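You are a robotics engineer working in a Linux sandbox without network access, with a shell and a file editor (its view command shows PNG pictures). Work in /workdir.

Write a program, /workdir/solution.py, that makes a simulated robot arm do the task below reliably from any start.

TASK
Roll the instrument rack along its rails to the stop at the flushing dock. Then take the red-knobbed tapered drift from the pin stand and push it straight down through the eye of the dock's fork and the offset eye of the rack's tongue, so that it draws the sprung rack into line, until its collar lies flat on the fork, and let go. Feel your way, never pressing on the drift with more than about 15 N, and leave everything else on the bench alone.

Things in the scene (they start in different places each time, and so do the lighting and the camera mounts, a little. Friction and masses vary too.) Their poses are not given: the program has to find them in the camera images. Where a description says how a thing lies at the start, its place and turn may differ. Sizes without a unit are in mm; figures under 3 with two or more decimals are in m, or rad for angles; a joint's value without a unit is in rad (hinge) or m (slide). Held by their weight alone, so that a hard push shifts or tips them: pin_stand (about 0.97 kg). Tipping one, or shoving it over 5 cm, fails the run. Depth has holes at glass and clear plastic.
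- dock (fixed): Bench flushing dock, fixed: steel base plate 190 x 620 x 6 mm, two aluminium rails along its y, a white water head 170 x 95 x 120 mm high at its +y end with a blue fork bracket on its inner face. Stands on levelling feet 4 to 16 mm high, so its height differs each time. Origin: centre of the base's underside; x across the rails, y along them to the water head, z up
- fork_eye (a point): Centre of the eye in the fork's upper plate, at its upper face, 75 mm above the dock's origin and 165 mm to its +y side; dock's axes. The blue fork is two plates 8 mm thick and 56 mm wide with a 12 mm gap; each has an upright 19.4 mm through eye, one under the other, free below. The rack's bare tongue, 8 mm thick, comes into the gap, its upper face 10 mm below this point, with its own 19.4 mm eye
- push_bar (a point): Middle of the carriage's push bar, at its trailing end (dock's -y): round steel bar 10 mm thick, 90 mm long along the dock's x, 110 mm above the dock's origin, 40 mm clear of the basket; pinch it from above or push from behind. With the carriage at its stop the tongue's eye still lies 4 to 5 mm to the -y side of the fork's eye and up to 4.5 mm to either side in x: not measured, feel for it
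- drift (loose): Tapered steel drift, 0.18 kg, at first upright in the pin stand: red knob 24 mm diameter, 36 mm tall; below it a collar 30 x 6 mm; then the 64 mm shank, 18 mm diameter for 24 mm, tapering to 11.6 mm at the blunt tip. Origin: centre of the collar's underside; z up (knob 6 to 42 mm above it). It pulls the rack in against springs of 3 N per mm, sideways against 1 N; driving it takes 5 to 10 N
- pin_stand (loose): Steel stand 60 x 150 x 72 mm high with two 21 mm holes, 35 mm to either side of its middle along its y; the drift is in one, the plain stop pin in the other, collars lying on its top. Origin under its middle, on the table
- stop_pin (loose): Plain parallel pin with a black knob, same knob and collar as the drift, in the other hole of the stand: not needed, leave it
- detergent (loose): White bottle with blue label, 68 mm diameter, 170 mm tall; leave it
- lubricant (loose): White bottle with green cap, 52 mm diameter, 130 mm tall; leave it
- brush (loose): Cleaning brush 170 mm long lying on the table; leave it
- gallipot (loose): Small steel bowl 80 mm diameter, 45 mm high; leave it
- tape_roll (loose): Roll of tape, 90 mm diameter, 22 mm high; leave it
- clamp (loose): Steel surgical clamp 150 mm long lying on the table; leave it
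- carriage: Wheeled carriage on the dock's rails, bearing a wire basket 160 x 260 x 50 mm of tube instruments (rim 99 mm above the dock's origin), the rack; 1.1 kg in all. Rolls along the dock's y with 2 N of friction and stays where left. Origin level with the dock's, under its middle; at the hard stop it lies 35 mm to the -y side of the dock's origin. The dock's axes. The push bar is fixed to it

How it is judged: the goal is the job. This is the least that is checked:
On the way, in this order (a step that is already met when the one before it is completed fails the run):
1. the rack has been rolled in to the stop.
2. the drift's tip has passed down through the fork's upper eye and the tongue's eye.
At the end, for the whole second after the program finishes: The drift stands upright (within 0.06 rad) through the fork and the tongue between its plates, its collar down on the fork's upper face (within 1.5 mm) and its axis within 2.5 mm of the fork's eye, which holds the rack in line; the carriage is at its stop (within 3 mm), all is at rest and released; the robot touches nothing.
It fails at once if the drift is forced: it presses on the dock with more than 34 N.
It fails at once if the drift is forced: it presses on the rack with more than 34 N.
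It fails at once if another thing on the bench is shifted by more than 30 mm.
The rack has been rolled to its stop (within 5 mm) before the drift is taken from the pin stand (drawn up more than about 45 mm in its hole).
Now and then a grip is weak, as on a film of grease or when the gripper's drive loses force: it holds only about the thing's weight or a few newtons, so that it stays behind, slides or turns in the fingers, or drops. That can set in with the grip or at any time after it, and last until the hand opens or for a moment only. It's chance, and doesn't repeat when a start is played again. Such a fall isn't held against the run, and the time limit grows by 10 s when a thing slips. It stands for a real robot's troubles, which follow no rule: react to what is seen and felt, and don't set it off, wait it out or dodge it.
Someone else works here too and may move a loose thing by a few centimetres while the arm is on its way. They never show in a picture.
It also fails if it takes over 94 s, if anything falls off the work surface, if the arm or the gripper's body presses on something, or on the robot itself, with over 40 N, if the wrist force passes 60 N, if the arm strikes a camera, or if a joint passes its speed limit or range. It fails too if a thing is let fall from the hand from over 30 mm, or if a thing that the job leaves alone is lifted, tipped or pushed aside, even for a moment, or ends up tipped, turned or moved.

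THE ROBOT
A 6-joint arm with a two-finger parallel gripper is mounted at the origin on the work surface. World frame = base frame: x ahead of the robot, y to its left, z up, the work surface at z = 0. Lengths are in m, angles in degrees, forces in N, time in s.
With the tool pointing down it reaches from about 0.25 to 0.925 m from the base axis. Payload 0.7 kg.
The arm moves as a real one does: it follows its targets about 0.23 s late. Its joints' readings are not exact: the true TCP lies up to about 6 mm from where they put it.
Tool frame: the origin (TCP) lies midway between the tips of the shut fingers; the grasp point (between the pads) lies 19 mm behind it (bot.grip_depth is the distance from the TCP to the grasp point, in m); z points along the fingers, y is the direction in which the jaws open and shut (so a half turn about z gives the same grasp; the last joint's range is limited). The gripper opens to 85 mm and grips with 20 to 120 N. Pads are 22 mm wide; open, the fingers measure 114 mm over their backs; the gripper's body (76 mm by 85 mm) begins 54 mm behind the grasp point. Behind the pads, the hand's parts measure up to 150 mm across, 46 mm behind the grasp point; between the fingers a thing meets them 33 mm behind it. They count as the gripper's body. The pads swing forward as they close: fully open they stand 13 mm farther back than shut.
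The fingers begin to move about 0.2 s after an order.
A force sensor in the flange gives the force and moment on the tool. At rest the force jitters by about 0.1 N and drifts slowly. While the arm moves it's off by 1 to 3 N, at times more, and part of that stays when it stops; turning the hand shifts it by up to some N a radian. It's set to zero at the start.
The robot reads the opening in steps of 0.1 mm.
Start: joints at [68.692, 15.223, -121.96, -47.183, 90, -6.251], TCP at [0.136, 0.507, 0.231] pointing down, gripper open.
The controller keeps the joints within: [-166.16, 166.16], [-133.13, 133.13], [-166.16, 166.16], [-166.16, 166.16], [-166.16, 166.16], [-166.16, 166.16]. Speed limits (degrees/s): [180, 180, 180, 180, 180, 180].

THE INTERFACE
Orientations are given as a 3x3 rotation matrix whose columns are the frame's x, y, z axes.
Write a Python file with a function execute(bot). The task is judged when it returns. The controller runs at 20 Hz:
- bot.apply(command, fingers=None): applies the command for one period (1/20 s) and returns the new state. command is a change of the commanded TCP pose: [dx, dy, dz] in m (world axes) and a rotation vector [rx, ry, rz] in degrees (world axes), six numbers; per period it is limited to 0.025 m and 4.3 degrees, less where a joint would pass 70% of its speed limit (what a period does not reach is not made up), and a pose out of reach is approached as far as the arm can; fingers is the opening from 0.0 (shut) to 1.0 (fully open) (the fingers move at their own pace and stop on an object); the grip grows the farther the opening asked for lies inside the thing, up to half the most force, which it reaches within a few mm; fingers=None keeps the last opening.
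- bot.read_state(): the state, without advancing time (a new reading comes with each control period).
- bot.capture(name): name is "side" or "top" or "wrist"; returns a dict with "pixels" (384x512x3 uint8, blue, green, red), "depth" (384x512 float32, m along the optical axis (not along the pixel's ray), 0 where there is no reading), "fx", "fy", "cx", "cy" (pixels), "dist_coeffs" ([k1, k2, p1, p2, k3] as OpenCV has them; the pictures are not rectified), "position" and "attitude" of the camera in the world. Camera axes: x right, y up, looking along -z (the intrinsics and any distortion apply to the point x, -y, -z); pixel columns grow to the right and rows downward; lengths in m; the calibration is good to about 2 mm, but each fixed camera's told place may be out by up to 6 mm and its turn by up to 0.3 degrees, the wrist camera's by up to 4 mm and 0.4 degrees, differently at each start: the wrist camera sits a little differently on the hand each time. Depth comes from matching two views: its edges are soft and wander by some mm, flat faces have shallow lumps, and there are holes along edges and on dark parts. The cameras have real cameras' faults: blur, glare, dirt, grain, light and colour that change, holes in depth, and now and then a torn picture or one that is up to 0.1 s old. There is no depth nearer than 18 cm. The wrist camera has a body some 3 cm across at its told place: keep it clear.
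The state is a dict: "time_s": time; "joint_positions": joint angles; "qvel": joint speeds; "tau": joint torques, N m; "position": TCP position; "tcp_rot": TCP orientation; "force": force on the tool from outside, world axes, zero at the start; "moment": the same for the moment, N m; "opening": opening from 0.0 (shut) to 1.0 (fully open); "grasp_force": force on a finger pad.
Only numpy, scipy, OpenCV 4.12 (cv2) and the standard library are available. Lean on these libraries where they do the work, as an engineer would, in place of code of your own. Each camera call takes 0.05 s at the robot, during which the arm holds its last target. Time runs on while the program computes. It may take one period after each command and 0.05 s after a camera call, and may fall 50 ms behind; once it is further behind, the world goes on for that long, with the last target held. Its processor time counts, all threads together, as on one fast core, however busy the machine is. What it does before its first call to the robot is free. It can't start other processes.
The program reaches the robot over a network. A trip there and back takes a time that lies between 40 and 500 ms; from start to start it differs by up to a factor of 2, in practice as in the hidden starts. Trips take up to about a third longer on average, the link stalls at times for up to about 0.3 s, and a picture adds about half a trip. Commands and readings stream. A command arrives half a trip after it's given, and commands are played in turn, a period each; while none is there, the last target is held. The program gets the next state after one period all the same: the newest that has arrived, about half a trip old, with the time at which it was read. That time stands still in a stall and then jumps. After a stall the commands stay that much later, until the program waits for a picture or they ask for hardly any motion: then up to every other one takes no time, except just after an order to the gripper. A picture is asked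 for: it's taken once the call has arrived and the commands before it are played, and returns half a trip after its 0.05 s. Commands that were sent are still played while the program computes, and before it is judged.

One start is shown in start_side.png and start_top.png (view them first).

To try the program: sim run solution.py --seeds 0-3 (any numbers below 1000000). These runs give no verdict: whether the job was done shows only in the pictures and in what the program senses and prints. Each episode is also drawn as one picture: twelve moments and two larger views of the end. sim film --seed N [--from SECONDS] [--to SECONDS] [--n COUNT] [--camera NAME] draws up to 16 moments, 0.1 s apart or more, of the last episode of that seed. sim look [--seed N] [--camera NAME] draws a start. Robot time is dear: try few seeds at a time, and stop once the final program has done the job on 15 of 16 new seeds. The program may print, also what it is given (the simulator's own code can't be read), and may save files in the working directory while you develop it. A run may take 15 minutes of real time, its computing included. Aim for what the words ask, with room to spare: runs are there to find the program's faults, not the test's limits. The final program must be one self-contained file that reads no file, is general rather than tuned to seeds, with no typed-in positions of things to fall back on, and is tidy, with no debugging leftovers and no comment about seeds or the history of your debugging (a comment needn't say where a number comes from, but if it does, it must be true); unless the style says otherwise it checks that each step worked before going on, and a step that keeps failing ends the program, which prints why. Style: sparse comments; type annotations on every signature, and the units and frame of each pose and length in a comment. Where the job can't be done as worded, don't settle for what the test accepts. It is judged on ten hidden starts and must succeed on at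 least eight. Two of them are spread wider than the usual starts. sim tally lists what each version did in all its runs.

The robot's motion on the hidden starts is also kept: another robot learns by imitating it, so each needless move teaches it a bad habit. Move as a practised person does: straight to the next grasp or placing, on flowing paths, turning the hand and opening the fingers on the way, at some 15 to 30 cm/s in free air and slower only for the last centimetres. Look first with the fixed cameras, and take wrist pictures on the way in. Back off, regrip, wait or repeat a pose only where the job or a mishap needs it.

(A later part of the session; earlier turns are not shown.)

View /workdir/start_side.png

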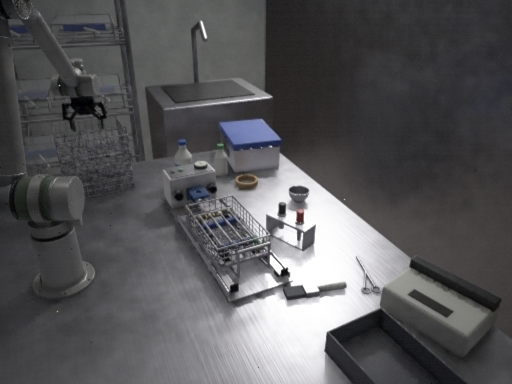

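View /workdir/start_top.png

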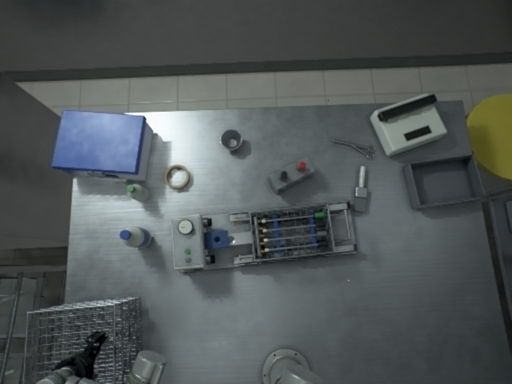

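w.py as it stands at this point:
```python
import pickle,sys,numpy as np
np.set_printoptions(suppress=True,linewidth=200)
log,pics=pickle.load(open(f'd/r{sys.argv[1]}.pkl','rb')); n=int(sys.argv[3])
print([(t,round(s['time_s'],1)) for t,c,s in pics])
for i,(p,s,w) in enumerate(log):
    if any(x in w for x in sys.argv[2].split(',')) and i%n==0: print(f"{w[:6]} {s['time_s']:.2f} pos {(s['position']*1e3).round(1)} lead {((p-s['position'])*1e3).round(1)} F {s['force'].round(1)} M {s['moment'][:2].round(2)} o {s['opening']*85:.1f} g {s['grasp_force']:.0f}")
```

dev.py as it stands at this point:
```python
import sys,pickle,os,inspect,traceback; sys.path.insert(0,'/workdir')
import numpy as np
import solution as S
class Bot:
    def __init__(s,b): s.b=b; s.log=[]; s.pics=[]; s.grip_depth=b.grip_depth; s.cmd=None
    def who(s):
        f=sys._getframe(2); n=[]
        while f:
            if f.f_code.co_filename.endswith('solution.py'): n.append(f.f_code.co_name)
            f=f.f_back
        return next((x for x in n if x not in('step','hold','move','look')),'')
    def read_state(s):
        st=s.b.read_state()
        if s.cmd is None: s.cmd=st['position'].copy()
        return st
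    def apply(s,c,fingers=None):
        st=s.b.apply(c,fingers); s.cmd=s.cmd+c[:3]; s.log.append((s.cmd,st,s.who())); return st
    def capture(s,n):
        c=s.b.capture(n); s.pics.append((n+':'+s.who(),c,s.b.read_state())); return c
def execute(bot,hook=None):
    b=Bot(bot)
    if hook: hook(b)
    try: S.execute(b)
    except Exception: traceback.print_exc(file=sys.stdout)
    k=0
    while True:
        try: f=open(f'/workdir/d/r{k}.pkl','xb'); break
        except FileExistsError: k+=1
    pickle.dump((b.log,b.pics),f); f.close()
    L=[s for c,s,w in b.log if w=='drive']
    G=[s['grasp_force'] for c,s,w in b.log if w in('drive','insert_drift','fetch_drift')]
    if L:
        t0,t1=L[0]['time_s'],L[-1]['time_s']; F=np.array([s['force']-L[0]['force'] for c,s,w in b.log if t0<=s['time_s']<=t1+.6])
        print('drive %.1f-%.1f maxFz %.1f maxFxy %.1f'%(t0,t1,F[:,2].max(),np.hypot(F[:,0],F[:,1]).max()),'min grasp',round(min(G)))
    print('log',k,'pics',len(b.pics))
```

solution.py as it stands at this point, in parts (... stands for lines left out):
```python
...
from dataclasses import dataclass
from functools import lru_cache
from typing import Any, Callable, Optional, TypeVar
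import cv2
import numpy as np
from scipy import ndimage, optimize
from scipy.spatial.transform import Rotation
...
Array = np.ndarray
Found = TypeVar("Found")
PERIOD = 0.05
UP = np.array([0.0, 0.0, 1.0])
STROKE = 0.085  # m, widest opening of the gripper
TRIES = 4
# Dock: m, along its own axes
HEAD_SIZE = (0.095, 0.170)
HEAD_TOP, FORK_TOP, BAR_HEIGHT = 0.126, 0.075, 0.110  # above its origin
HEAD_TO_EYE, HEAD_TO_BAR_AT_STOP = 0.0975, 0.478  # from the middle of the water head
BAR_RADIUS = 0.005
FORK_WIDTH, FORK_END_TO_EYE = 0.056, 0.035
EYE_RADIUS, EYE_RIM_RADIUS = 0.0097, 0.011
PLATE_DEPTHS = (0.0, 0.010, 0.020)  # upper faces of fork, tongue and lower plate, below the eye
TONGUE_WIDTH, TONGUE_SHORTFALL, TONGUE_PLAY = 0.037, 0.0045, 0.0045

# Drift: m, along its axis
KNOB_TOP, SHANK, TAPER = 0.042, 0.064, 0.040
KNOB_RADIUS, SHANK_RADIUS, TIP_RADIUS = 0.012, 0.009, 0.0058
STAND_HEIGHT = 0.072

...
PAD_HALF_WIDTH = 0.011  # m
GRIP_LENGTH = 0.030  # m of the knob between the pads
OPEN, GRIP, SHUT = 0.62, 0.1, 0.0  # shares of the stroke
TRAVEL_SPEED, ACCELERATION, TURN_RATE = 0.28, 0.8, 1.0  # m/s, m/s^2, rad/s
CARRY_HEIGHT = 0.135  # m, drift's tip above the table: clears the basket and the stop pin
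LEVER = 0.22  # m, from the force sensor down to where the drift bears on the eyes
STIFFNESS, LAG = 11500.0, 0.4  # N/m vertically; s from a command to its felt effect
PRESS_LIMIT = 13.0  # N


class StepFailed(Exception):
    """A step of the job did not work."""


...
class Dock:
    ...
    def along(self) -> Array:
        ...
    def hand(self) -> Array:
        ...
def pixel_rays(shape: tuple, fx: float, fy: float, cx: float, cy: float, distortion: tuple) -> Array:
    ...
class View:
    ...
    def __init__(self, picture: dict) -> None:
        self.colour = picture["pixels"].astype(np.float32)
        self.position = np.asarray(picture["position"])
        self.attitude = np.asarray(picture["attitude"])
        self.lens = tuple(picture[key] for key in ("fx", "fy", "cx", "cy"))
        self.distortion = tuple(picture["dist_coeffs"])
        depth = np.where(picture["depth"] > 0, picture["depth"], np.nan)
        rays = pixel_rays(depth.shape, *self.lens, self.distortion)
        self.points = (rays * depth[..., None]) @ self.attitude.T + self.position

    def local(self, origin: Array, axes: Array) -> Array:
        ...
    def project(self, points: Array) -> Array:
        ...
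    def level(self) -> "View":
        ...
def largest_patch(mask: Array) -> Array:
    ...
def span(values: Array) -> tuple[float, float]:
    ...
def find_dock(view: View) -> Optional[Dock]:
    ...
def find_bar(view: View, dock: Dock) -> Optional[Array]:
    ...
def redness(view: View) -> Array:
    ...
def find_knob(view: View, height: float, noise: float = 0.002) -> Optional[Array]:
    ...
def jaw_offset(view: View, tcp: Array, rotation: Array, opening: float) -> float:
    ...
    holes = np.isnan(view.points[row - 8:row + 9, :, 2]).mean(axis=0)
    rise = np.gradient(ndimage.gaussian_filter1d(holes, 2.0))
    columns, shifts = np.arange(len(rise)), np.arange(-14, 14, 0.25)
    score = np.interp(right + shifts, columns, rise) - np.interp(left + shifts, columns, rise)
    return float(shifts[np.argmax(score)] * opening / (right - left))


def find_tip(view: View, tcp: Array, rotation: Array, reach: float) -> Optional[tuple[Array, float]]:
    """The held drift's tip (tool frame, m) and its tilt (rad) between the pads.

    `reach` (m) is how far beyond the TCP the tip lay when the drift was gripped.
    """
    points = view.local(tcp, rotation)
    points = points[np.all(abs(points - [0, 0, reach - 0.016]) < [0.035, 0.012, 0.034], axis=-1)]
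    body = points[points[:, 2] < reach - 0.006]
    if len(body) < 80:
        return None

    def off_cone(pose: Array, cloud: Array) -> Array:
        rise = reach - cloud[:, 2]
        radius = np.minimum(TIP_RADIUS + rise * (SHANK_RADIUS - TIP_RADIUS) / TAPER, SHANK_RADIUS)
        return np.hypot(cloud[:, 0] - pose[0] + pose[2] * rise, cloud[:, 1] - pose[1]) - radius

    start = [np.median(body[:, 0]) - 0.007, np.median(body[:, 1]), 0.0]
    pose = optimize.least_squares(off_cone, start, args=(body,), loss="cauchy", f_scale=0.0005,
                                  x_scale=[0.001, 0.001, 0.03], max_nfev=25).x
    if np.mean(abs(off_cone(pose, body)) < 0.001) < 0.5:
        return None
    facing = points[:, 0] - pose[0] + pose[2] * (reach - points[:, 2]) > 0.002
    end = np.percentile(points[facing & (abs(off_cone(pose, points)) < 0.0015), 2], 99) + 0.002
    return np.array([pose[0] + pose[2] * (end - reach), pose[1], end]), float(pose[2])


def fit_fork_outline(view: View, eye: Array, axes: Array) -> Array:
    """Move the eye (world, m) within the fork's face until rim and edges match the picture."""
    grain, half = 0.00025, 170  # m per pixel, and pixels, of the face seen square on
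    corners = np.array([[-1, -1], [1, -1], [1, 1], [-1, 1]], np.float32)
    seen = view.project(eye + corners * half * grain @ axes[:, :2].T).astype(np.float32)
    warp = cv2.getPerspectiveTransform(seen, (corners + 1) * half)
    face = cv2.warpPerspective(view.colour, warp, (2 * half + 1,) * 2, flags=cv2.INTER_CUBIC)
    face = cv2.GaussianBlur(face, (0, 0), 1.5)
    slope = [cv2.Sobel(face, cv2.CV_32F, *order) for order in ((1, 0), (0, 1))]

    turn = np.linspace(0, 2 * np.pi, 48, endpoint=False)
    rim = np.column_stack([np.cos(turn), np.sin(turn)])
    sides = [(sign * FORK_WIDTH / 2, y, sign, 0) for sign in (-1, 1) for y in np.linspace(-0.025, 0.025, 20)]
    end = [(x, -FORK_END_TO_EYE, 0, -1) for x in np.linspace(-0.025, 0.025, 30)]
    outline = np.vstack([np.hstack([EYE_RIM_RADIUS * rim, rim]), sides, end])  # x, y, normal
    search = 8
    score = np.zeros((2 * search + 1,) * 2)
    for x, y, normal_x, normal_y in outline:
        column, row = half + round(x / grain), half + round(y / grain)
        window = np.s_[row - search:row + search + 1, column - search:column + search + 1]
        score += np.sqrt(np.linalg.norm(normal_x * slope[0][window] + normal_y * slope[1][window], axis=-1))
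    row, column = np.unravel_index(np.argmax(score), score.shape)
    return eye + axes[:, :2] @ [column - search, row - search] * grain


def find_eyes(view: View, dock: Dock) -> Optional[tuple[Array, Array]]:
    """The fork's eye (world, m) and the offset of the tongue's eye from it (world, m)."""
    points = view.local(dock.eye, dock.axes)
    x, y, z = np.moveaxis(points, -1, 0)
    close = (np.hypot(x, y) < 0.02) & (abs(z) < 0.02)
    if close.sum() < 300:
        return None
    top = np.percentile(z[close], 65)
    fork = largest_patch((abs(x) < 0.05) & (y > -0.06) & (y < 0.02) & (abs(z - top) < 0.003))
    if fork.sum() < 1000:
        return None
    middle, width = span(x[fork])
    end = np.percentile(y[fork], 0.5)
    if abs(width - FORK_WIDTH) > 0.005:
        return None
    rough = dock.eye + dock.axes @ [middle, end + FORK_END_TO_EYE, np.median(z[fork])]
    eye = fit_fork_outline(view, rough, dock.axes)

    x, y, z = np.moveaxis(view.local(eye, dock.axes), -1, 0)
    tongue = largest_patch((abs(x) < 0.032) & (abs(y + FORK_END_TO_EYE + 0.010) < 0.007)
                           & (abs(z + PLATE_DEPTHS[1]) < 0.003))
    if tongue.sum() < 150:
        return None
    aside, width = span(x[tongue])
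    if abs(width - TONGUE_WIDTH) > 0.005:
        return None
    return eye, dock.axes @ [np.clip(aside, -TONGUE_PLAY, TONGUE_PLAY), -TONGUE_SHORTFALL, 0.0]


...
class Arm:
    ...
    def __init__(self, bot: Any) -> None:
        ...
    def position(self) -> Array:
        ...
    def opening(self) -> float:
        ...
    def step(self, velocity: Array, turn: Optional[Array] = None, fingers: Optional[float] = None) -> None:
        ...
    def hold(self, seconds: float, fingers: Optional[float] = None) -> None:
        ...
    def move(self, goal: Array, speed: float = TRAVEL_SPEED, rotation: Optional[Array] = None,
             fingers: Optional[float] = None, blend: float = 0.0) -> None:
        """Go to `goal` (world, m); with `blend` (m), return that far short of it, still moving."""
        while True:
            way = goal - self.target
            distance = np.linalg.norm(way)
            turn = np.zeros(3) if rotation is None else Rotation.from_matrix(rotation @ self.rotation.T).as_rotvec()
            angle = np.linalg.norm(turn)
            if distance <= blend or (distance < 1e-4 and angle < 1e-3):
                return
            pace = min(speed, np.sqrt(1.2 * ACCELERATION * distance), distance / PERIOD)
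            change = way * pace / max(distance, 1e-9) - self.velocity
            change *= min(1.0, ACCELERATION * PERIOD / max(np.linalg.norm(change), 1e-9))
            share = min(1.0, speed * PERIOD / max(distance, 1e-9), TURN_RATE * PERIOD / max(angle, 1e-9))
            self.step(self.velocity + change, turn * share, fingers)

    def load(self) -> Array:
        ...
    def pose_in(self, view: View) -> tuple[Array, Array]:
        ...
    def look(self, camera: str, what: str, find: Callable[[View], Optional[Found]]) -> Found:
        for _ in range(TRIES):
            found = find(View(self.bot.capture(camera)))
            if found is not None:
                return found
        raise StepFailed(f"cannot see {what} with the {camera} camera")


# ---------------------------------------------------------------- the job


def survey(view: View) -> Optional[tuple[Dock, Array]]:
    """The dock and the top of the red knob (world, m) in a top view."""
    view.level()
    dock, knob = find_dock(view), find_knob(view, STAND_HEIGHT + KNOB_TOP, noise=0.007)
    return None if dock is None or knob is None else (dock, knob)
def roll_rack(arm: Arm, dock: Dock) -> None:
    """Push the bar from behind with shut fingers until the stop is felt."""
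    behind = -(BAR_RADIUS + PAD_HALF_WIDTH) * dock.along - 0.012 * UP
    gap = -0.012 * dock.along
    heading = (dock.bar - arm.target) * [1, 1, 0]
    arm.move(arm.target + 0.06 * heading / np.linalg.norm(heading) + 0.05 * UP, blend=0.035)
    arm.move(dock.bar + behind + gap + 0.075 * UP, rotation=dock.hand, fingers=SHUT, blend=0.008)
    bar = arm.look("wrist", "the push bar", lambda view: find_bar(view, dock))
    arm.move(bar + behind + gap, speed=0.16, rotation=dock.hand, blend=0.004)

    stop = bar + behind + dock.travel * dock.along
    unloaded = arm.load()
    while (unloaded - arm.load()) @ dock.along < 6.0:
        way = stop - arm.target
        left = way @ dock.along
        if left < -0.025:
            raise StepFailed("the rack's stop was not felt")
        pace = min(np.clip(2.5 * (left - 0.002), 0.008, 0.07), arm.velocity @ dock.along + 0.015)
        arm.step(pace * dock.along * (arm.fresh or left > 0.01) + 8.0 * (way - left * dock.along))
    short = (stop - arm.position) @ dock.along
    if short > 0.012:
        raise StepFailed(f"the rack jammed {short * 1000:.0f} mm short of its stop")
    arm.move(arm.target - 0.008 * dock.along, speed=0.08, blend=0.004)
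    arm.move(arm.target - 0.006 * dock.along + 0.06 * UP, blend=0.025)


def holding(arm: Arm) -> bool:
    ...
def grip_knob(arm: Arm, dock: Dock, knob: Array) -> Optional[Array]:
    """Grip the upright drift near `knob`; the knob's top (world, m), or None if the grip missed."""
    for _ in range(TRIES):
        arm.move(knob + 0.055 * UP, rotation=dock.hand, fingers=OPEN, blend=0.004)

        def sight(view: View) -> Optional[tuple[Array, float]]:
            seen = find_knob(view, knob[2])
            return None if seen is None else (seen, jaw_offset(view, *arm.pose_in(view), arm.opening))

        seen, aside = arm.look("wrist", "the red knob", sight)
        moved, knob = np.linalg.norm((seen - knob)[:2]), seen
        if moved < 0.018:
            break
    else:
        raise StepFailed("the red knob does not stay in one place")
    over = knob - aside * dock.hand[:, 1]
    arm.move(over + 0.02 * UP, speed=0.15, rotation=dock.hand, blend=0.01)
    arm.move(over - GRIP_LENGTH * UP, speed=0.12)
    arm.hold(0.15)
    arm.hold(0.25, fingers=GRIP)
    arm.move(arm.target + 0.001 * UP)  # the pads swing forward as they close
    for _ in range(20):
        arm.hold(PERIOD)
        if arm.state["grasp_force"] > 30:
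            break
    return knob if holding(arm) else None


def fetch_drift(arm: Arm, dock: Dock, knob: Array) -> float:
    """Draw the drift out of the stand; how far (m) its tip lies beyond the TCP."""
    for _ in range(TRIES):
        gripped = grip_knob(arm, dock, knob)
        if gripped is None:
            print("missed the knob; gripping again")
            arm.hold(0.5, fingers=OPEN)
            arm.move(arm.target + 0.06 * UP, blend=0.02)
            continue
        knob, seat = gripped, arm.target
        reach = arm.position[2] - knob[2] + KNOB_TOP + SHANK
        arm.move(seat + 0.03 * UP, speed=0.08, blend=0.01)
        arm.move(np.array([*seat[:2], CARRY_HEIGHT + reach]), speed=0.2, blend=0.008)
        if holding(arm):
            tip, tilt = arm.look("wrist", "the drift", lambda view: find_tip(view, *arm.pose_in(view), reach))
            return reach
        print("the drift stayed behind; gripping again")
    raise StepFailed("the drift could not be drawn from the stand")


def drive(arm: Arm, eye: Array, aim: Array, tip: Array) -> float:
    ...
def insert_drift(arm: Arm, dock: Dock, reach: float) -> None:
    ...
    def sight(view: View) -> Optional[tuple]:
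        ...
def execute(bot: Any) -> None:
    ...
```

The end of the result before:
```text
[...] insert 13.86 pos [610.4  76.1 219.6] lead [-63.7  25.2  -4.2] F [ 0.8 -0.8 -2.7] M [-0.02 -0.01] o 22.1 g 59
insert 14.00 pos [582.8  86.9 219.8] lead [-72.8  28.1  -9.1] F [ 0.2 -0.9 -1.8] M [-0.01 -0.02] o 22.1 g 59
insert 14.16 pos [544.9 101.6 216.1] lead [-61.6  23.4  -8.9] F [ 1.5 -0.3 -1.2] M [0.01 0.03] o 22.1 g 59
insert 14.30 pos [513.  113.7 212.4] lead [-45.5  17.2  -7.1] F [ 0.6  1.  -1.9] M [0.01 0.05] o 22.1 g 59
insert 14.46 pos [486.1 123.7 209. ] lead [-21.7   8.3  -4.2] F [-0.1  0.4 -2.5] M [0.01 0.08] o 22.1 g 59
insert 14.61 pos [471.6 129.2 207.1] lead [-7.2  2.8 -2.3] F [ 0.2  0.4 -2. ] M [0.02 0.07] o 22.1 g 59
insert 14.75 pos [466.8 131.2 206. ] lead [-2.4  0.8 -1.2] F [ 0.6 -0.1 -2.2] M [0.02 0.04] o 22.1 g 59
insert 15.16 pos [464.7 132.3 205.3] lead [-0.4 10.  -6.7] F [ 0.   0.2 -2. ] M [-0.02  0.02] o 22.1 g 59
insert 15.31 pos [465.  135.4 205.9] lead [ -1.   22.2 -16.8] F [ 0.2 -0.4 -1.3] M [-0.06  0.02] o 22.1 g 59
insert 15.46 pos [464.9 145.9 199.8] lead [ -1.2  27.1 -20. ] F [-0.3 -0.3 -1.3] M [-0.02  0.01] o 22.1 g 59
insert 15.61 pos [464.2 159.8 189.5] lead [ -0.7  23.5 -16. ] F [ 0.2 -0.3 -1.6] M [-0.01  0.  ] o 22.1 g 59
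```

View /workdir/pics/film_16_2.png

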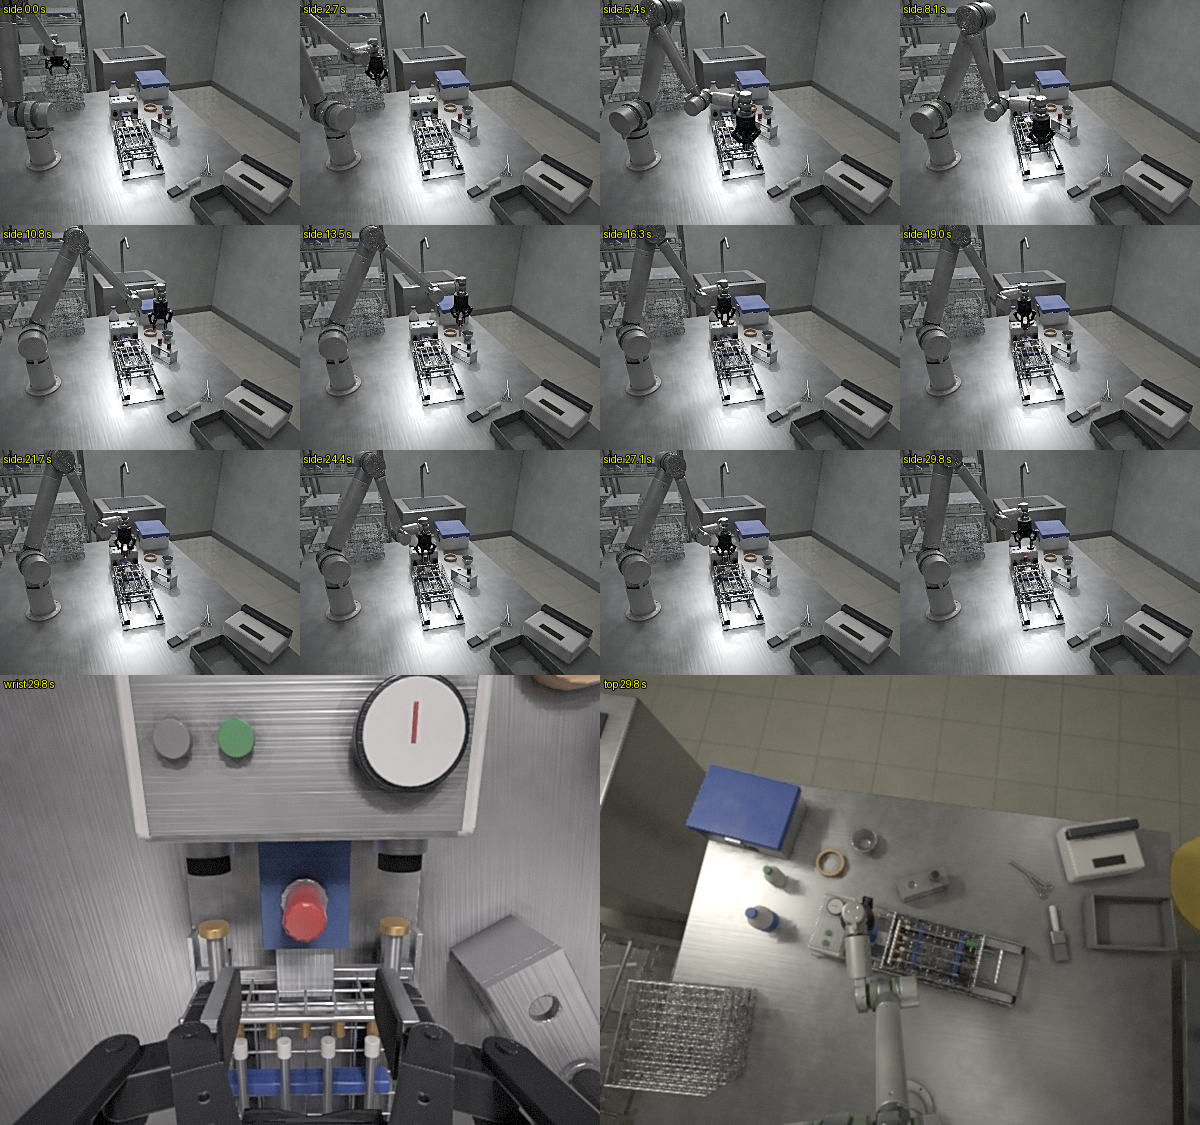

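```bash
cd /workdir; cat > ed.py <<'E'
s=open('solution.py').read()
def rep(a,b):
    global s
    assert s.count(a)==1,a
    s=s.replace(a,b)
def cut(a,b,new):
    global s
    i=s.index(a); j=s.index(b,i) if b else len(s)
    s=s[:i]+new+s[j:]
rep('''PLATE_DEPTHS = (0.0, 0.010, 0.020)  # upper faces of fork, tongue and lower plate, below the eye
''','''TONGUE_DEPTH = 0.010  # its upper face below the fork's
''')
rep('PLATE_DEPTHS[1]) < 0.003','TONGUE_DEPTH) < 0.003')
rep('PRESS_LIMIT = 13.0  # N','PRESS_LIMIT = 14.5  # N under the drift, its own weight included')
cut('def find_tip','def fit_fork_outline','''def knob_bearing(view: View, rotation: Array) -> Optional[float]:
    """Slope (tool -x per tool z) of the line of sight to the far rim of the knob in the hand."""
    _, _, column, row = np.round(view.lens).astype(int)
    red = redness(view)[row:, column - 30:column + 30]
    knob = largest_patch(red > max(0.5 * np.percentile(red, 90), 0.04))
    rows = np.flatnonzero(knob.sum(axis=1) > 12)
    if len(rows) < 30:
        return None
    ray = view.rays[row + rows[-1], column] @ view.attitude.T @ rotation
    return float(-ray[0] / ray[2])


def find_tip(view: View, tcp: Array, rotation: Array, reach: float) -> Optional[tuple[Array, float]]:
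    """The held drift's tip (tool frame, m), `reach` (m) beyond the TCP, and its tilt (rad, tool y)."""
    points = view.local(tcp, rotation)
    shank = points[np.all(abs(points - [0, 0, reach - 0.026]) < [0.035, 0.012, 0.02], axis=-1)]
    if len(shank) < 80:
        return None
    rise = reach - shank[:, 2]
    radius = np.interp(rise, [0, TAPER], [TIP_RADIUS, SHANK_RADIUS])

    def off_cone(pose: Array) -> Array:
        return np.hypot(shank[:, 0] - pose[0] + pose[2] * rise, shank[:, 1] - pose[1]) - radius

    start = [np.median(shank[:, 0]) - 0.007, np.median(shank[:, 1]), 0.0]
    fit = optimize.least_squares(off_cone, start, loss="cauchy", f_scale=0.0005,
                                 x_scale=[0.001, 0.001, 0.03], max_nfev=25)
    if np.mean(abs(fit.fun) < 0.001) < 0.5:
        return None
    return np.array([*fit.x[:2], reach]), float(np.arctan(fit.x[2]))


''')
rep('''        rays = pixel_rays(depth.shape, *self.lens, self.distortion)
        self.points = (rays * depth''','''        self.rays = pixel_rays(depth.shape, *self.lens, self.distortion)
        self.points = (self.rays * depth''')
rep('''# ---------------------------------------------------------------- the job
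''','''class Grip:
    """Follows how the drift sits in the hand, from its knob's place in the wrist pictures."""

    def __init__(self, arm: Arm, knob: Array) -> None:
        """`knob` is the top of the upright knob (world, m) that the hand has just closed on."""
        self.arm = arm
        self.first_reach = arm.position[2] - knob[2] + KNOB_TOP + SHANK
        self.reach = self.first_reach  # m from the TCP to the tip, tool z
        self.first_bearing = arm.look("wrist", "the knob in the hand", self.bearing)

    def bearing(self, view: View) -> Optional[float]:
        return knob_bearing(view, self.arm.pose_in(view)[1])

    @property
    def slipped(self) -> bool:
        return self.reach != self.first_reach

    def update(self, view: View) -> Optional[float]:
        bearing = self.bearing(view)
        if bearing is None:
            return None
        distance = self.first_reach - KNOB_TOP - SHANK - self.arm.camera_place[2]
        slide = distance * (self.first_bearing / bearing - 1)
        print("dbg slide", round(slide, 4))
        self.reach = self.first_reach + (slide if abs(slide) > 0.0015 else 0.0)
        return self.reach

    def tip(self, view: View) -> Optional[tuple[Array, float]]:
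        """The drift's tip (tool frame, m) and tilt (rad, about tool y)."""
        if self.update(view) is None:
            return None
        return find_tip(view, *self.arm.pose_in(view), self.reach)


# ---------------------------------------------------------------- the job
''')
rep('''    while (unloaded - arm.load()) @ dock.along < 6.0:
''','''    firm = 0
    while firm < 2:
''')
rep('0.008, 0.07), arm','0.009, 0.07), arm')
rep('''8.0 * (way - left * dock.along))
''','''8.0 * (way - left * dock.along))
        firm = firm + arm.fresh if (unloaded - arm.load()) @ dock.along > 5.0 else 0
''')
rep('''    arm.move(arm.target - 0.008 * dock.along, speed=0.08, blend=0.004)
''','''    arm.move(arm.target - 0.011 * dock.along, speed=0.08, blend=0.005)
''')
cut('def fetch_drift',None,'''def let_go(arm: Arm) -> None:
    """Open the hand and lift it to where the wrist camera has depth on the knob."""
    arm.hold(0.4, fingers=OPEN)
    arm.move(arm.target + (GRIP_LENGTH + 0.055) * UP, blend=0.002)


def feel_down(arm: Arm, grip: Grip, hole: Array, aim: Array, tip: Array, tilt: float,
              ledges: tuple[float, ...]) -> float:
    """Feel the drift down into `hole` (world, m); the depth (m) at which its tip stopped.

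    `aim` is where the tip enters, from the hole's centre, and `tip` is the tip from the TCP (both
    world, m). The tip may strand at the depths `ledges` (m), so it creeps past those.
    """
    slant = tilt * arm.rotation[:, 0]
    arm.move(hole + aim - tip + 0.018 * UP, speed=0.15, blend=0.004)
    arm.move(hole + aim - tip + (0.008 if grip.slipped else 0.004) * UP, speed=0.06, blend=0.001)
    unloaded, give = arm.load(), np.zeros(3)
    deepest, stalled, checked = -np.inf, 0.0, False
    while True:
        doubt = 0.003 if grip.slipped else 0.0005
        depth = hole[2] - arm.position[2] + grip.reach
        asked = hole[2] - arm.target[2] + grip.reach
        if depth < -doubt - 0.0005:
            unloaded += 0.3 * (arm.load() - unloaded)
        load = arm.load() - unloaded
        press, sideways = load[2], load * [1, 1, 0]
        ledge = next((ledge for ledge in ledges if depth < ledge + doubt + 0.0007), SHANK)
        clear = ledge - doubt + max(press, 0.0) / STIFFNESS - asked

        stalled = 0.0 if depth > deepest + 0.0003 else stalled + PERIOD * arm.fresh
        deepest = depth if stalled == 0.0 else deepest
        stranded = ledge < SHANK and clear < 0 and press > 4.0
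        seated = ledge == SHANK and clear < 0 and press > PRESS_LIMIT - 1.0
        if stranded or seated or stalled > 2.5 or depth > SHANK + 0.014 or not holding(arm):
            arm.step(UP * np.clip(press, 0.0, 5.0) / STIFFNESS / PERIOD)
            return depth
        if asked > 0.035 and not checked:
            checked = True
            arm.look("wrist", "the knob in the hand", grip.update)
            continue

        if clear < 0:
            pace = max((PRESS_LIMIT - press) / (STIFFNESS * LAG), 0.001)
        else:
            pace = min(0.003 * (PRESS_LIMIT - press), 0.02 if ledge == SHANK else 0.012, 0.003 + 5.0 * clear)

        # The taper takes up the play in the eye, and the hand yields to what side load is left.
        play = EYE_RADIUS - np.interp(asked, [0, TAPER], [TIP_RADIUS, SHANK_RADIUS])
        line = hole - tip + slant * max(asked, 0.0) + aim * play / max(np.linalg.norm(aim), play)
        give += sideways * (1 - 0.7 / max(np.linalg.norm(sideways), 0.7)) * 0.0003 * PERIOD * arm.fresh
        arm.step((line + give - arm.target) * [1, 1, 0] * 0.5 / PERIOD - UP * pace * arm.fresh)


def draw_drift(arm: Arm, grip: Grip, knob: Array) -> bool:
    """Lift the drift clear of the stand; if it slides in the fingers, put it back and say so."""
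    top = np.array([*arm.target[:2], CARRY_HEIGHT + grip.reach])
    arm.move(arm.target + 0.03 * UP, speed=0.08, blend=0.01)
    arm.move(top, speed=0.2, blend=0.008, until=lambda: not holding(arm))
    if not holding(arm):
        return False
    tip, tilt = arm.look("wrist", "the drift in the hand", grip.tip)
    if not grip.slipped:
        return True
    feel_down(arm, grip, knob - KNOB_TOP * UP, np.zeros(3), arm.rotation @ tip, tilt, (0.0,))
    let_go(arm)
    return False


def insert_drift(arm: Arm, dock: Dock, grip: Grip) -> None:
    """Carry the drift to the fork and drive it, entering between the centres of the two eyes."""
    share = 0.5
    for _ in range(TRIES):
        arm.move(dock.eye - 0.045 * dock.along + (0.042 + grip.reach) * UP, until=lambda: not holding(arm))
        arm.hold(0.3)
        if not holding(arm):
            raise StepFailed("the drift was dropped")

        def sight(view: View) -> Optional[tuple]:
            eyes, held = find_eyes(view, dock), grip.tip(view)
            return None if eyes is None or held is None else (*eyes, *held)

        dock.eye, offset, tip, tilt = arm.look("wrist", "the eyes and the drift's tip", sight)
        print("dbg eyes", dock.eye.round(4), (offset @ dock.axes).round(4), tip.round(4), round(tilt, 3))
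        depth = feel_down(arm, grip, dock.eye, share * offset, arm.rotation @ tip, tilt, (0.0, TONGUE_DEPTH))
        print("dbg depth", depth)
        if depth > TONGUE_DEPTH + 0.008:
            return
        on_tongue = depth > TONGUE_DEPTH / 2
        print(f"the tip stranded on the {'tongue' if on_tongue else 'fork'}; aiming again")
        share += 0.25 if on_tongue else -0.25
        arm.move(arm.target + 0.045 * UP, speed=0.12, blend=0.01)
    raise StepFailed("the drift's tip does not find the eyes")


def pin_rack(arm: Arm, dock: Dock, knob: Array) -> None:
    for _ in range(TRIES):
        gripped = grip_knob(arm, dock, knob)
        if gripped is None:
            print("the fingers missed the knob")
            let_go(arm)
            continue
        knob, grip = gripped, Grip(arm, gripped)
        if draw_drift(arm, grip, knob):
            break
        print("the drift slipped in the fingers")
    else:
        raise StepFailed("the drift cannot be drawn from the stand")
    insert_drift(arm, dock, grip)
    let_go(arm)
    knob = arm.look("wrist", "the red knob", lambda view: find_knob(view, dock.eye[2] + KNOB_TOP))
    print("dbg final", ((knob - dock.eye) @ dock.axes).round(4))


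def execute(bot: Any) -> None:
    try:
        arm = Arm(bot)
        dock, knob = arm.look("top", "the dock and the red knob", survey)
        roll_rack(arm, dock)
        pin_rack(arm, dock, knob)
    except StepFailed as failure:
        print(f"stopped: {failure}")
''')
rep('''blend: float = 0.0) -> None:''','''blend: float = 0.0,
             until: Callable[[], bool] = lambda: False) -> None:''')
rep('''still moving."""
        while True:''','''still moving."""
        while not until():''')
rep('''        if moved < 0.018:''','''        print("dbg moved", round(moved, 4), round(aside, 4))
        if moved < 0.018:''')
open('solution.py','w').write(s)
E
python3 ed.py; sed -i "s/'drive'/'feel_down'/g; s/'fetch_drift'/'draw_drift'/" dev.py; sim run dev.py --seeds 4-11 | grep -v drawn
```

```text
seed 4: ran (14.52 s, 0.38 s of it while the program computed)
  peaks (forces smoothed over 0.04 s; joint_speed as a share of its limit): {'wrist_N': 14.73, 'joint_speed': 0.29}
  printed:
    dbg moved 0.0015 0.0009
    dbg slide -0.0006
    stopped: the drift was dropped
    log 6 pics 6
seed 5: stopped at 13.42 s: the force at the wrist passed 60 N (13.42 s, 0.32 s of it while the program computed)
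  peaks (forces smoothed over 0.04 s; joint_speed as a share of its limit): {'wrist_N': 61.72, 'joint_speed': 0.27}
  printed:
    dbg moved 0.0057 0.0018
    the drift slipped in the fingers
    dbg moved 0.0064 -0.0031
seed 6: ran (26.43 s, 0.56 s of it while the program computed)
  peaks (forces smoothed over 0.04 s; joint_speed as a share of its limit): {'wrist_N': 14.86, 'joint_speed': 0.3}
  printed:
    dbg moved 0.0013 0.0024
    dbg slide -0.0
    dbg slide -0.0
    dbg eyes [0.4434 0.1948 0.0818] [ 0.0024 -0.0045  0.    ] [-0.0029  0.0023  0.0772] -0.019
    dbg slide 0.0
    dbg depth 0.06422264679336383
    dbg final [0.0012 0.0009 0.0423]
    drive 14.1-23.7 maxFz 15.8 maxFxy 3.1 min grasp 58
    log 5 pics 10
seed 7: ran (26.94 s, 0.53 s of it while the program computed)
  peaks (forces smoothed over 0.04 s; joint_speed as a share of its limit): {'wrist_N': 14.72, 'joint_speed': 0.29}
  printed:
    dbg moved 0.0043 0.0002
    dbg slide 0.0006
    dbg slide 0.0
    dbg eyes [0.4786 0.227  0.0851] [-0.0041 -0.0045  0.    ] [-0.0019  0.0003  0.0774] -0.003
    dbg slide 0.0006
    dbg depth 0.06425412721543372
    dbg final [0.     0.0011 0.0422]
    drive 14.7-24.2 maxFz 15.3 maxFxy 4.1 min grasp 58
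    log 4 pics 10
seed 8: ran (26.82 s, 0.94 s of it while the program computed)
  peaks (forces smoothed over 0.04 s; joint_speed as a share of its limit): {'wrist_N': 15.79, 'joint_speed': 0.28}
  printed:
    dbg moved 0.0052 0.0001
    dbg slide -0.0012
    dbg slide -0.0006
    dbg eyes [0.4363 0.2325 0.0797] [ 0.0003 -0.0045  0.    ] [-0.0026 -0.0002  0.0773] -0.015
    dbg slide -0.0
    dbg depth 0.06421651912581117
    dbg final [0.     0.0006 0.0421]
    drive 15.2-24.0 maxFz 15.4 maxFxy 4.2 min grasp 58
    log 7 pics 10
seed 9: ran (25.19 s, 0.76 s of it while the program computed)
  peaks (forces smoothed over 0.04 s; joint_speed as a share of its limit): {'wrist_N': 15.06, 'joint_speed': 0.29}
  printed:
    dbg moved 0.0014 0.0026
    dbg slide 0.0
    dbg slide -0.0006
    dbg eyes [0.4691 0.1859 0.0827] [ 0.0039 -0.0045  0.    ] [-0.0022  0.0026  0.0773] -0.001
    dbg slide -0.0006
    dbg depth 0.06432325792767866
    dbg final [ 0.0007 -0.0001  0.042 ]
    drive 14.3-22.5 maxFz 15.2 maxFxy 7.7 min grasp 58
    log 8 pics 10
seed 10: ran (27.95 s, 1.38 s of it while the program computed)
  peaks (forces smoothed over 0.04 s; joint_speed as a share of its limit): {'wrist_N': 22.81, 'joint_speed': 0.3}
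  printed:
    dbg moved 0.0012 -0.0014
    dbg slide 0.0006
    dbg slide 0.0006
    dbg eyes [0.46   0.1937 0.08  ] [-0.0014 -0.0045  0.    ] [-0.0027 -0.0013  0.0775] -0.011
    dbg slide 0.0006
    dbg depth 0.06445804792689076
    dbg final [0.0009 0.0007 0.0421]
    drive 16.1-24.8 maxFz 14.8 maxFxy 5.7 min grasp 58
    log 9 pics 10
seed 11: ran (27.22 s, 1.03 s of it while the program computed)
  peaks (forces smoothed over 0.04 s; joint_speed as a share of its limit): {'wrist_N': 14.93, 'joint_speed': 0.31}
  printed:
    dbg moved 0.0096 0.0022
    dbg slide -0.0
    dbg slide -0.0
    dbg eyes [0.4623 0.1953 0.0808] [-0.0025 -0.0045  0.    ] [-0.0027  0.0025  0.0773] 0.003
    dbg slide 0.0
    dbg depth 0.06411558202037032
    dbg final [0.0004 0.0008 0.0422]
    drive 15.6-24.5 maxFz 15.2 maxFxy 6.0 min grasp 58
    log 10 pics 10
8 run
```

```bash
cd /workdir; python3 w.py 6 grip,draw,insert,__init,pin 1 | tail -52; sim film --seed 4 --from 11.5 --to 14.5 --n 12 --camera wrist; sim film --seed 5 --from 10.4 --to 13.4 --n 16 --camera wrist; ls pics
```

```text
grip_k 10.12 pos [673.   99.9 157.6] lead [ -0.8   0.9 -35. ] F [ 0.1 -0.3  0.2] M [-0.01  0.01] o 52.6 g 0
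grip_k 10.17 pos [674.6 100.7 153.4] lead [ -2.5   0.  -36.7] F [ 0.7 -0.2  0.7] M [ 0.02 -0.03] o 52.6 g 0
grip_k 10.22 pos [675.8 101.1 147.7] lead [ -3.8  -0.5 -37. ] F [1.2 0.4 1. ] M [ 0.03 -0.04] o 52.6 g 0
grip_k 10.28 pos [675.4 101.2 141.5] lead [ -3.5  -0.6 -36.8] F [ 0.4 -0.1  0.3] M [-0.02 -0.01] o 52.6 g 0
grip_k 10.32 pos [674.7 101.1 135.9] lead [ -3.   -0.6 -37.3] F [ 0.6 -0.3 -0.5] M [-0.01 -0.02] o 52.6 g 0
grip_k 10.37 pos [674.  101.1 129.4] lead [ -2.4  -0.7 -36.7] F [ 0.5 -0.3 -0.2] M [-0.03 -0.01] o 52.6 g 0
grip_k 10.43 pos [673.4 101.  122. ] lead [ -1.9  -0.7 -35.3] F [ 0.3 -0.1 -0.1] M [-0.01  0.  ] o 52.6 g 0
grip_k 10.47 pos [673.1 101.  116.9] lead [ -1.7  -0.7 -35.4] F [ 0.7 -0.5  0.6] M [-0.02 -0.03] o 52.6 g 0
grip_k 10.53 pos [672.7 101.  109.8] lead [ -1.5  -0.7 -32.2] F [ 0.2 -0.1 -0.4] M [-0.   -0.02] o 52.6 g 0
grip_k 10.57 pos [672.5 100.9 103.7] lead [ -1.3  -0.7 -28.5] F [ 0.6 -0.3  0.1] M [ 0.01 -0.  ] o 52.6 g 0
grip_k 10.62 pos [672.2 100.9  97.7] lead [ -1.   -0.7 -22.5] F [ 0.4 -0.8 -0. ] M [ 0.01 -0.01] o 52.6 g 0
grip_k 10.67 pos [672.  100.9  92.9] lead [ -0.8  -0.7 -17.7] F [ 0.5 -0.5  0.3] M [-0.01 -0.02] o 52.6 g 0
grip_k 10.72 pos [671.6 100.9  86.9] lead [ -0.4  -0.7 -11.7] F [-0.  -0.5 -0.7] M [ 0.01 -0.01] o 52.6 g 0
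grip_k 10.78 pos [671.3 100.8  82.8] lead [-0.1 -0.7 -7.6] F [ 0.5 -0.8 -0.5] M [-0.01 -0.02] o 52.6 g 0
grip_k 10.82 pos [671.1 100.8  80.3] lead [ 0.1 -0.6 -5.1] F [ 0.6 -0.3 -0.2] M [-0.   -0.02] o 52.6 g 0
grip_k 10.86 pos [671.1 100.8  78.7] lead [ 0.1 -0.6 -3.5] F [ 0.6 -0.1  0.1] M [ 0.   -0.02] o 52.6 g 0
grip_k 10.93 pos [671.2 100.8  77.3] lead [-0.  -0.6 -2.1] F [ 0.6  0.2 -0. ] M [-0.   -0.02] o 52.6 g 0
grip_k 10.97 pos [671.3 100.8  76.9] lead [-0.1 -0.7 -1.7] F [0.9 0.1 0.4] M [ 0.02 -0.01] o 52.6 g 0
grip_k 11.01 pos [671.4 100.8  76.7] lead [-0.2 -0.7 -0.5] F [0.5 0.2 0.3] M [ 0.   -0.02] o 52.2 g 0
grip_k 11.07 pos [671.5 100.8  76.5] lead [-0.3 -0.7 -0.3] F [ 0.8 -0.   0.4] M [-0.01 -0.02] o 43.2 g 0
grip_k 11.12 pos [671.5 100.8  76.4] lead [-0.3 -0.7 -0.2] F [0.6 0.  0.5] M [-0.   -0.01] o 37.0 g 0
grip_k 11.17 pos [671.4 100.8  76.3] lead [-0.2 -0.7 -0.1] F [ 0.5 -0.2  0.4] M [ 0.01 -0.02] o 29.6 g 0
grip_k 11.22 pos [671.6 100.8  76.6] lead [-0.4 -0.6 -0.4] F [-1.7 -0.6  8. ] M [-0.04  0.46] o 22.5 g 52
draw_d 11.45 pos [671.6 100.8  76.6] lead [-0.4 -0.6  1.6] F [-2.2 -0.2  7.1] M [-0.06  0.58] o 22.4 g 58
draw_d 11.48 pos [671.6 100.8  76.6] lead [-0.4 -0.6  5.6] F [-2.1 -0.1  7. ] M [-0.04  0.6 ] o 22.4 g 58
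draw_d 11.55 pos [671.6 100.8  76.6] lead [-0.4 -0.6  9.6] F [-2.  -0.3  7.2] M [-0.04  0.59] o 22.4 g 58
draw_d 11.60 pos [671.6 100.8  76.6] lead [-0.4 -0.6 13.6] F [-2.2 -0.3  7.2] M [-0.04  0.6 ] o 22.4 g 58
draw_d 11.64 pos [671.6 100.8  76.6] lead [-0.4 -0.6 17.6] F [-2.  -0.3  7. ] M [-0.05  0.56] o 22.4 g 58
draw_d 11.69 pos [671.3 100.8  76.7] lead [-0.1 -0.6 21.5] F [ 1.5 -0.1  0.5] M [-0.01 -0.2 ] o 22.4 g 59
draw_d 11.74 pos [670.1 100.7  77.1] lead [ 1.1 -0.5 27.1] F [ 4.8  0.2 -4. ] M [ 0.03 -0.84] o 22.2 g 59
draw_d 11.80 pos [669.4 100.7  79.6] lead [ 1.8 -0.5 32.6] F [ 4.4 -0.2 -3.8] M [-0.02 -0.72] o 22.2 g 59
draw_d 11.84 pos [669.1 100.6  82.4] lead [ 2.1 -0.4 39.8] F [ 3.9 -0.7 -3.9] M [-0.03 -0.74] o 22.2 g 59
draw_d 11.89 pos [668.6 100.6  86.4] lead [ 2.6 -0.4 45.8] F [ 3.5 -0.7 -3.2] M [-0.05 -0.74] o 22.2 g 59
draw_d 11.95 pos [668.4 100.6  92.1] lead [ 2.8 -0.4 50.1] F [ 2.6 -0.5 -3.2] M [-0.03 -0.52] o 22.2 g 59
draw_d 12.00 pos [668.5 100.6  98.3] lead [ 2.7 -0.4 54. ] F [ 1.1 -1.1 -2.4] M [-0.01 -0.03] o 22.2 g 59
draw_d 12.05 pos [668.8 100.6 105.8] lead [ 2.4 -0.4 56.4] F [ 0.5 -0.8 -2.2] M [-0.   -0.02] o 22.2 g 59
draw_d 12.10 pos [669.3 100.7 114.3] lead [ 1.9 -0.5 57.9] F [ 0.6 -0.6 -1.8] M [-0.   -0.03] o 22.2 g 59
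draw_d 12.14 pos [669.5 100.7 121.7] lead [ 1.7 -0.5 60.3] F [ 0.8 -0.4 -2.1] M [ 0.01 -0.02] o 22.2 g 59
draw_d 12.20 pos [669.7 100.7 132.5] lead [ 1.5 -0.5 58. ] F [ 0.8 -0.1 -2.1] M [-0.01 -0.03] o 22.2 g 59
draw_d 12.23 pos [669.8 100.7 138.9] lead [ 1.4 -0.5 58.9] F [ 0.5  0.1 -2.5] M [ 0.02 -0.01] o 22.2 g 59
draw_d 12.29 pos [669.9 100.7 150.2] lead [ 1.3 -0.5 53.5] F [ 0.4  0.  -2.5] M [-0.   -0.03] o 22.2 g 59
draw_d 12.30 pos [669.9 100.7 151.8] lead [ 1.3 -0.5 56.4] F [-0.  -0.5 -2.3] M [-0.01 -0.  ] o 22.2 g 59
insert 12.70 pos [670.8 100.8 204.4] lead [-1.5 -0.1  7.8] F [ 0.4 -0.2 -0.6] M [-0.01 -0.01] o 23.3 g 11
insert 12.74 pos [670.9 100.8 205.7] lead [-5.2  0.9  9.7] F [ 0.3 -0.3 -0.9] M [-0.01  0.  ] o 23.3 g 7
insert 12.78 pos [671.  100.8 206.6] lead [-10.7   2.4  11.3] F [ 0.8 -0.5  0. ] M [-0.01 -0.02] o 21.4 g 0
insert 12.83 pos [671.  100.8 207.4] lead [-17.9   4.3  12.2] F [ 1.2 -0.5 -0.6] M [ 0.01 -0.02] o 13.4 g 0
insert 12.90 pos [670.2 100.7 209.3] lead [-17.2   4.4  10.4] F [ 0.6 -0.4 -0.7] M [ 0. -0.] o 8.5 g 0
insert 12.95 pos [669.9 100.7 212.5] lead [-16.8   4.4   7.2] F [ 1.2 -0.4 -0.2] M [-0.   -0.05] o 8.5 g 0
insert 12.99 pos [668.6 100.9 215.6] lead [-15.5   4.2   4.1] F [ 1.9 -0.6  0.2] M [-0.04 -0.06] o 8.5 g 0
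insert 13.04 pos [665.2 101.6 218.1] lead [-12.1   3.5   1.5] F [ 1.  -0.4  0.2] M [-0.02 -0.02] o 8.5 g 0
insert 13.10 pos [661.1 102.6 219.9] lead [-8.   2.5 -0.2] F [ 0.5 -0.   0. ] M [0.01 0.02] o 8.5 g 0
insert 13.14 pos [658.8 103.3 220.6] lead [-5.8  1.8 -0.9] F [0.5 0.1 0.2] M [-0.01  0.  ] o 8.5 g 0
picture: /workdir/pics/part_0_4.png
picture: /workdir/pics/part_1_5.png
film_10_0.png
film_10_1.png
film_12_2.png
film_12_3.png
film_16_0.png
film_16_1.png
film_16_2.png
film_16_3.png
film_24_10.png
film_24_11.png
film_24_4.png
film_24_5.png
film_24_6.png
film_24_7.png
film_24_8.png
film_24_9.png
part_0_4.png
part_1_5.png
```

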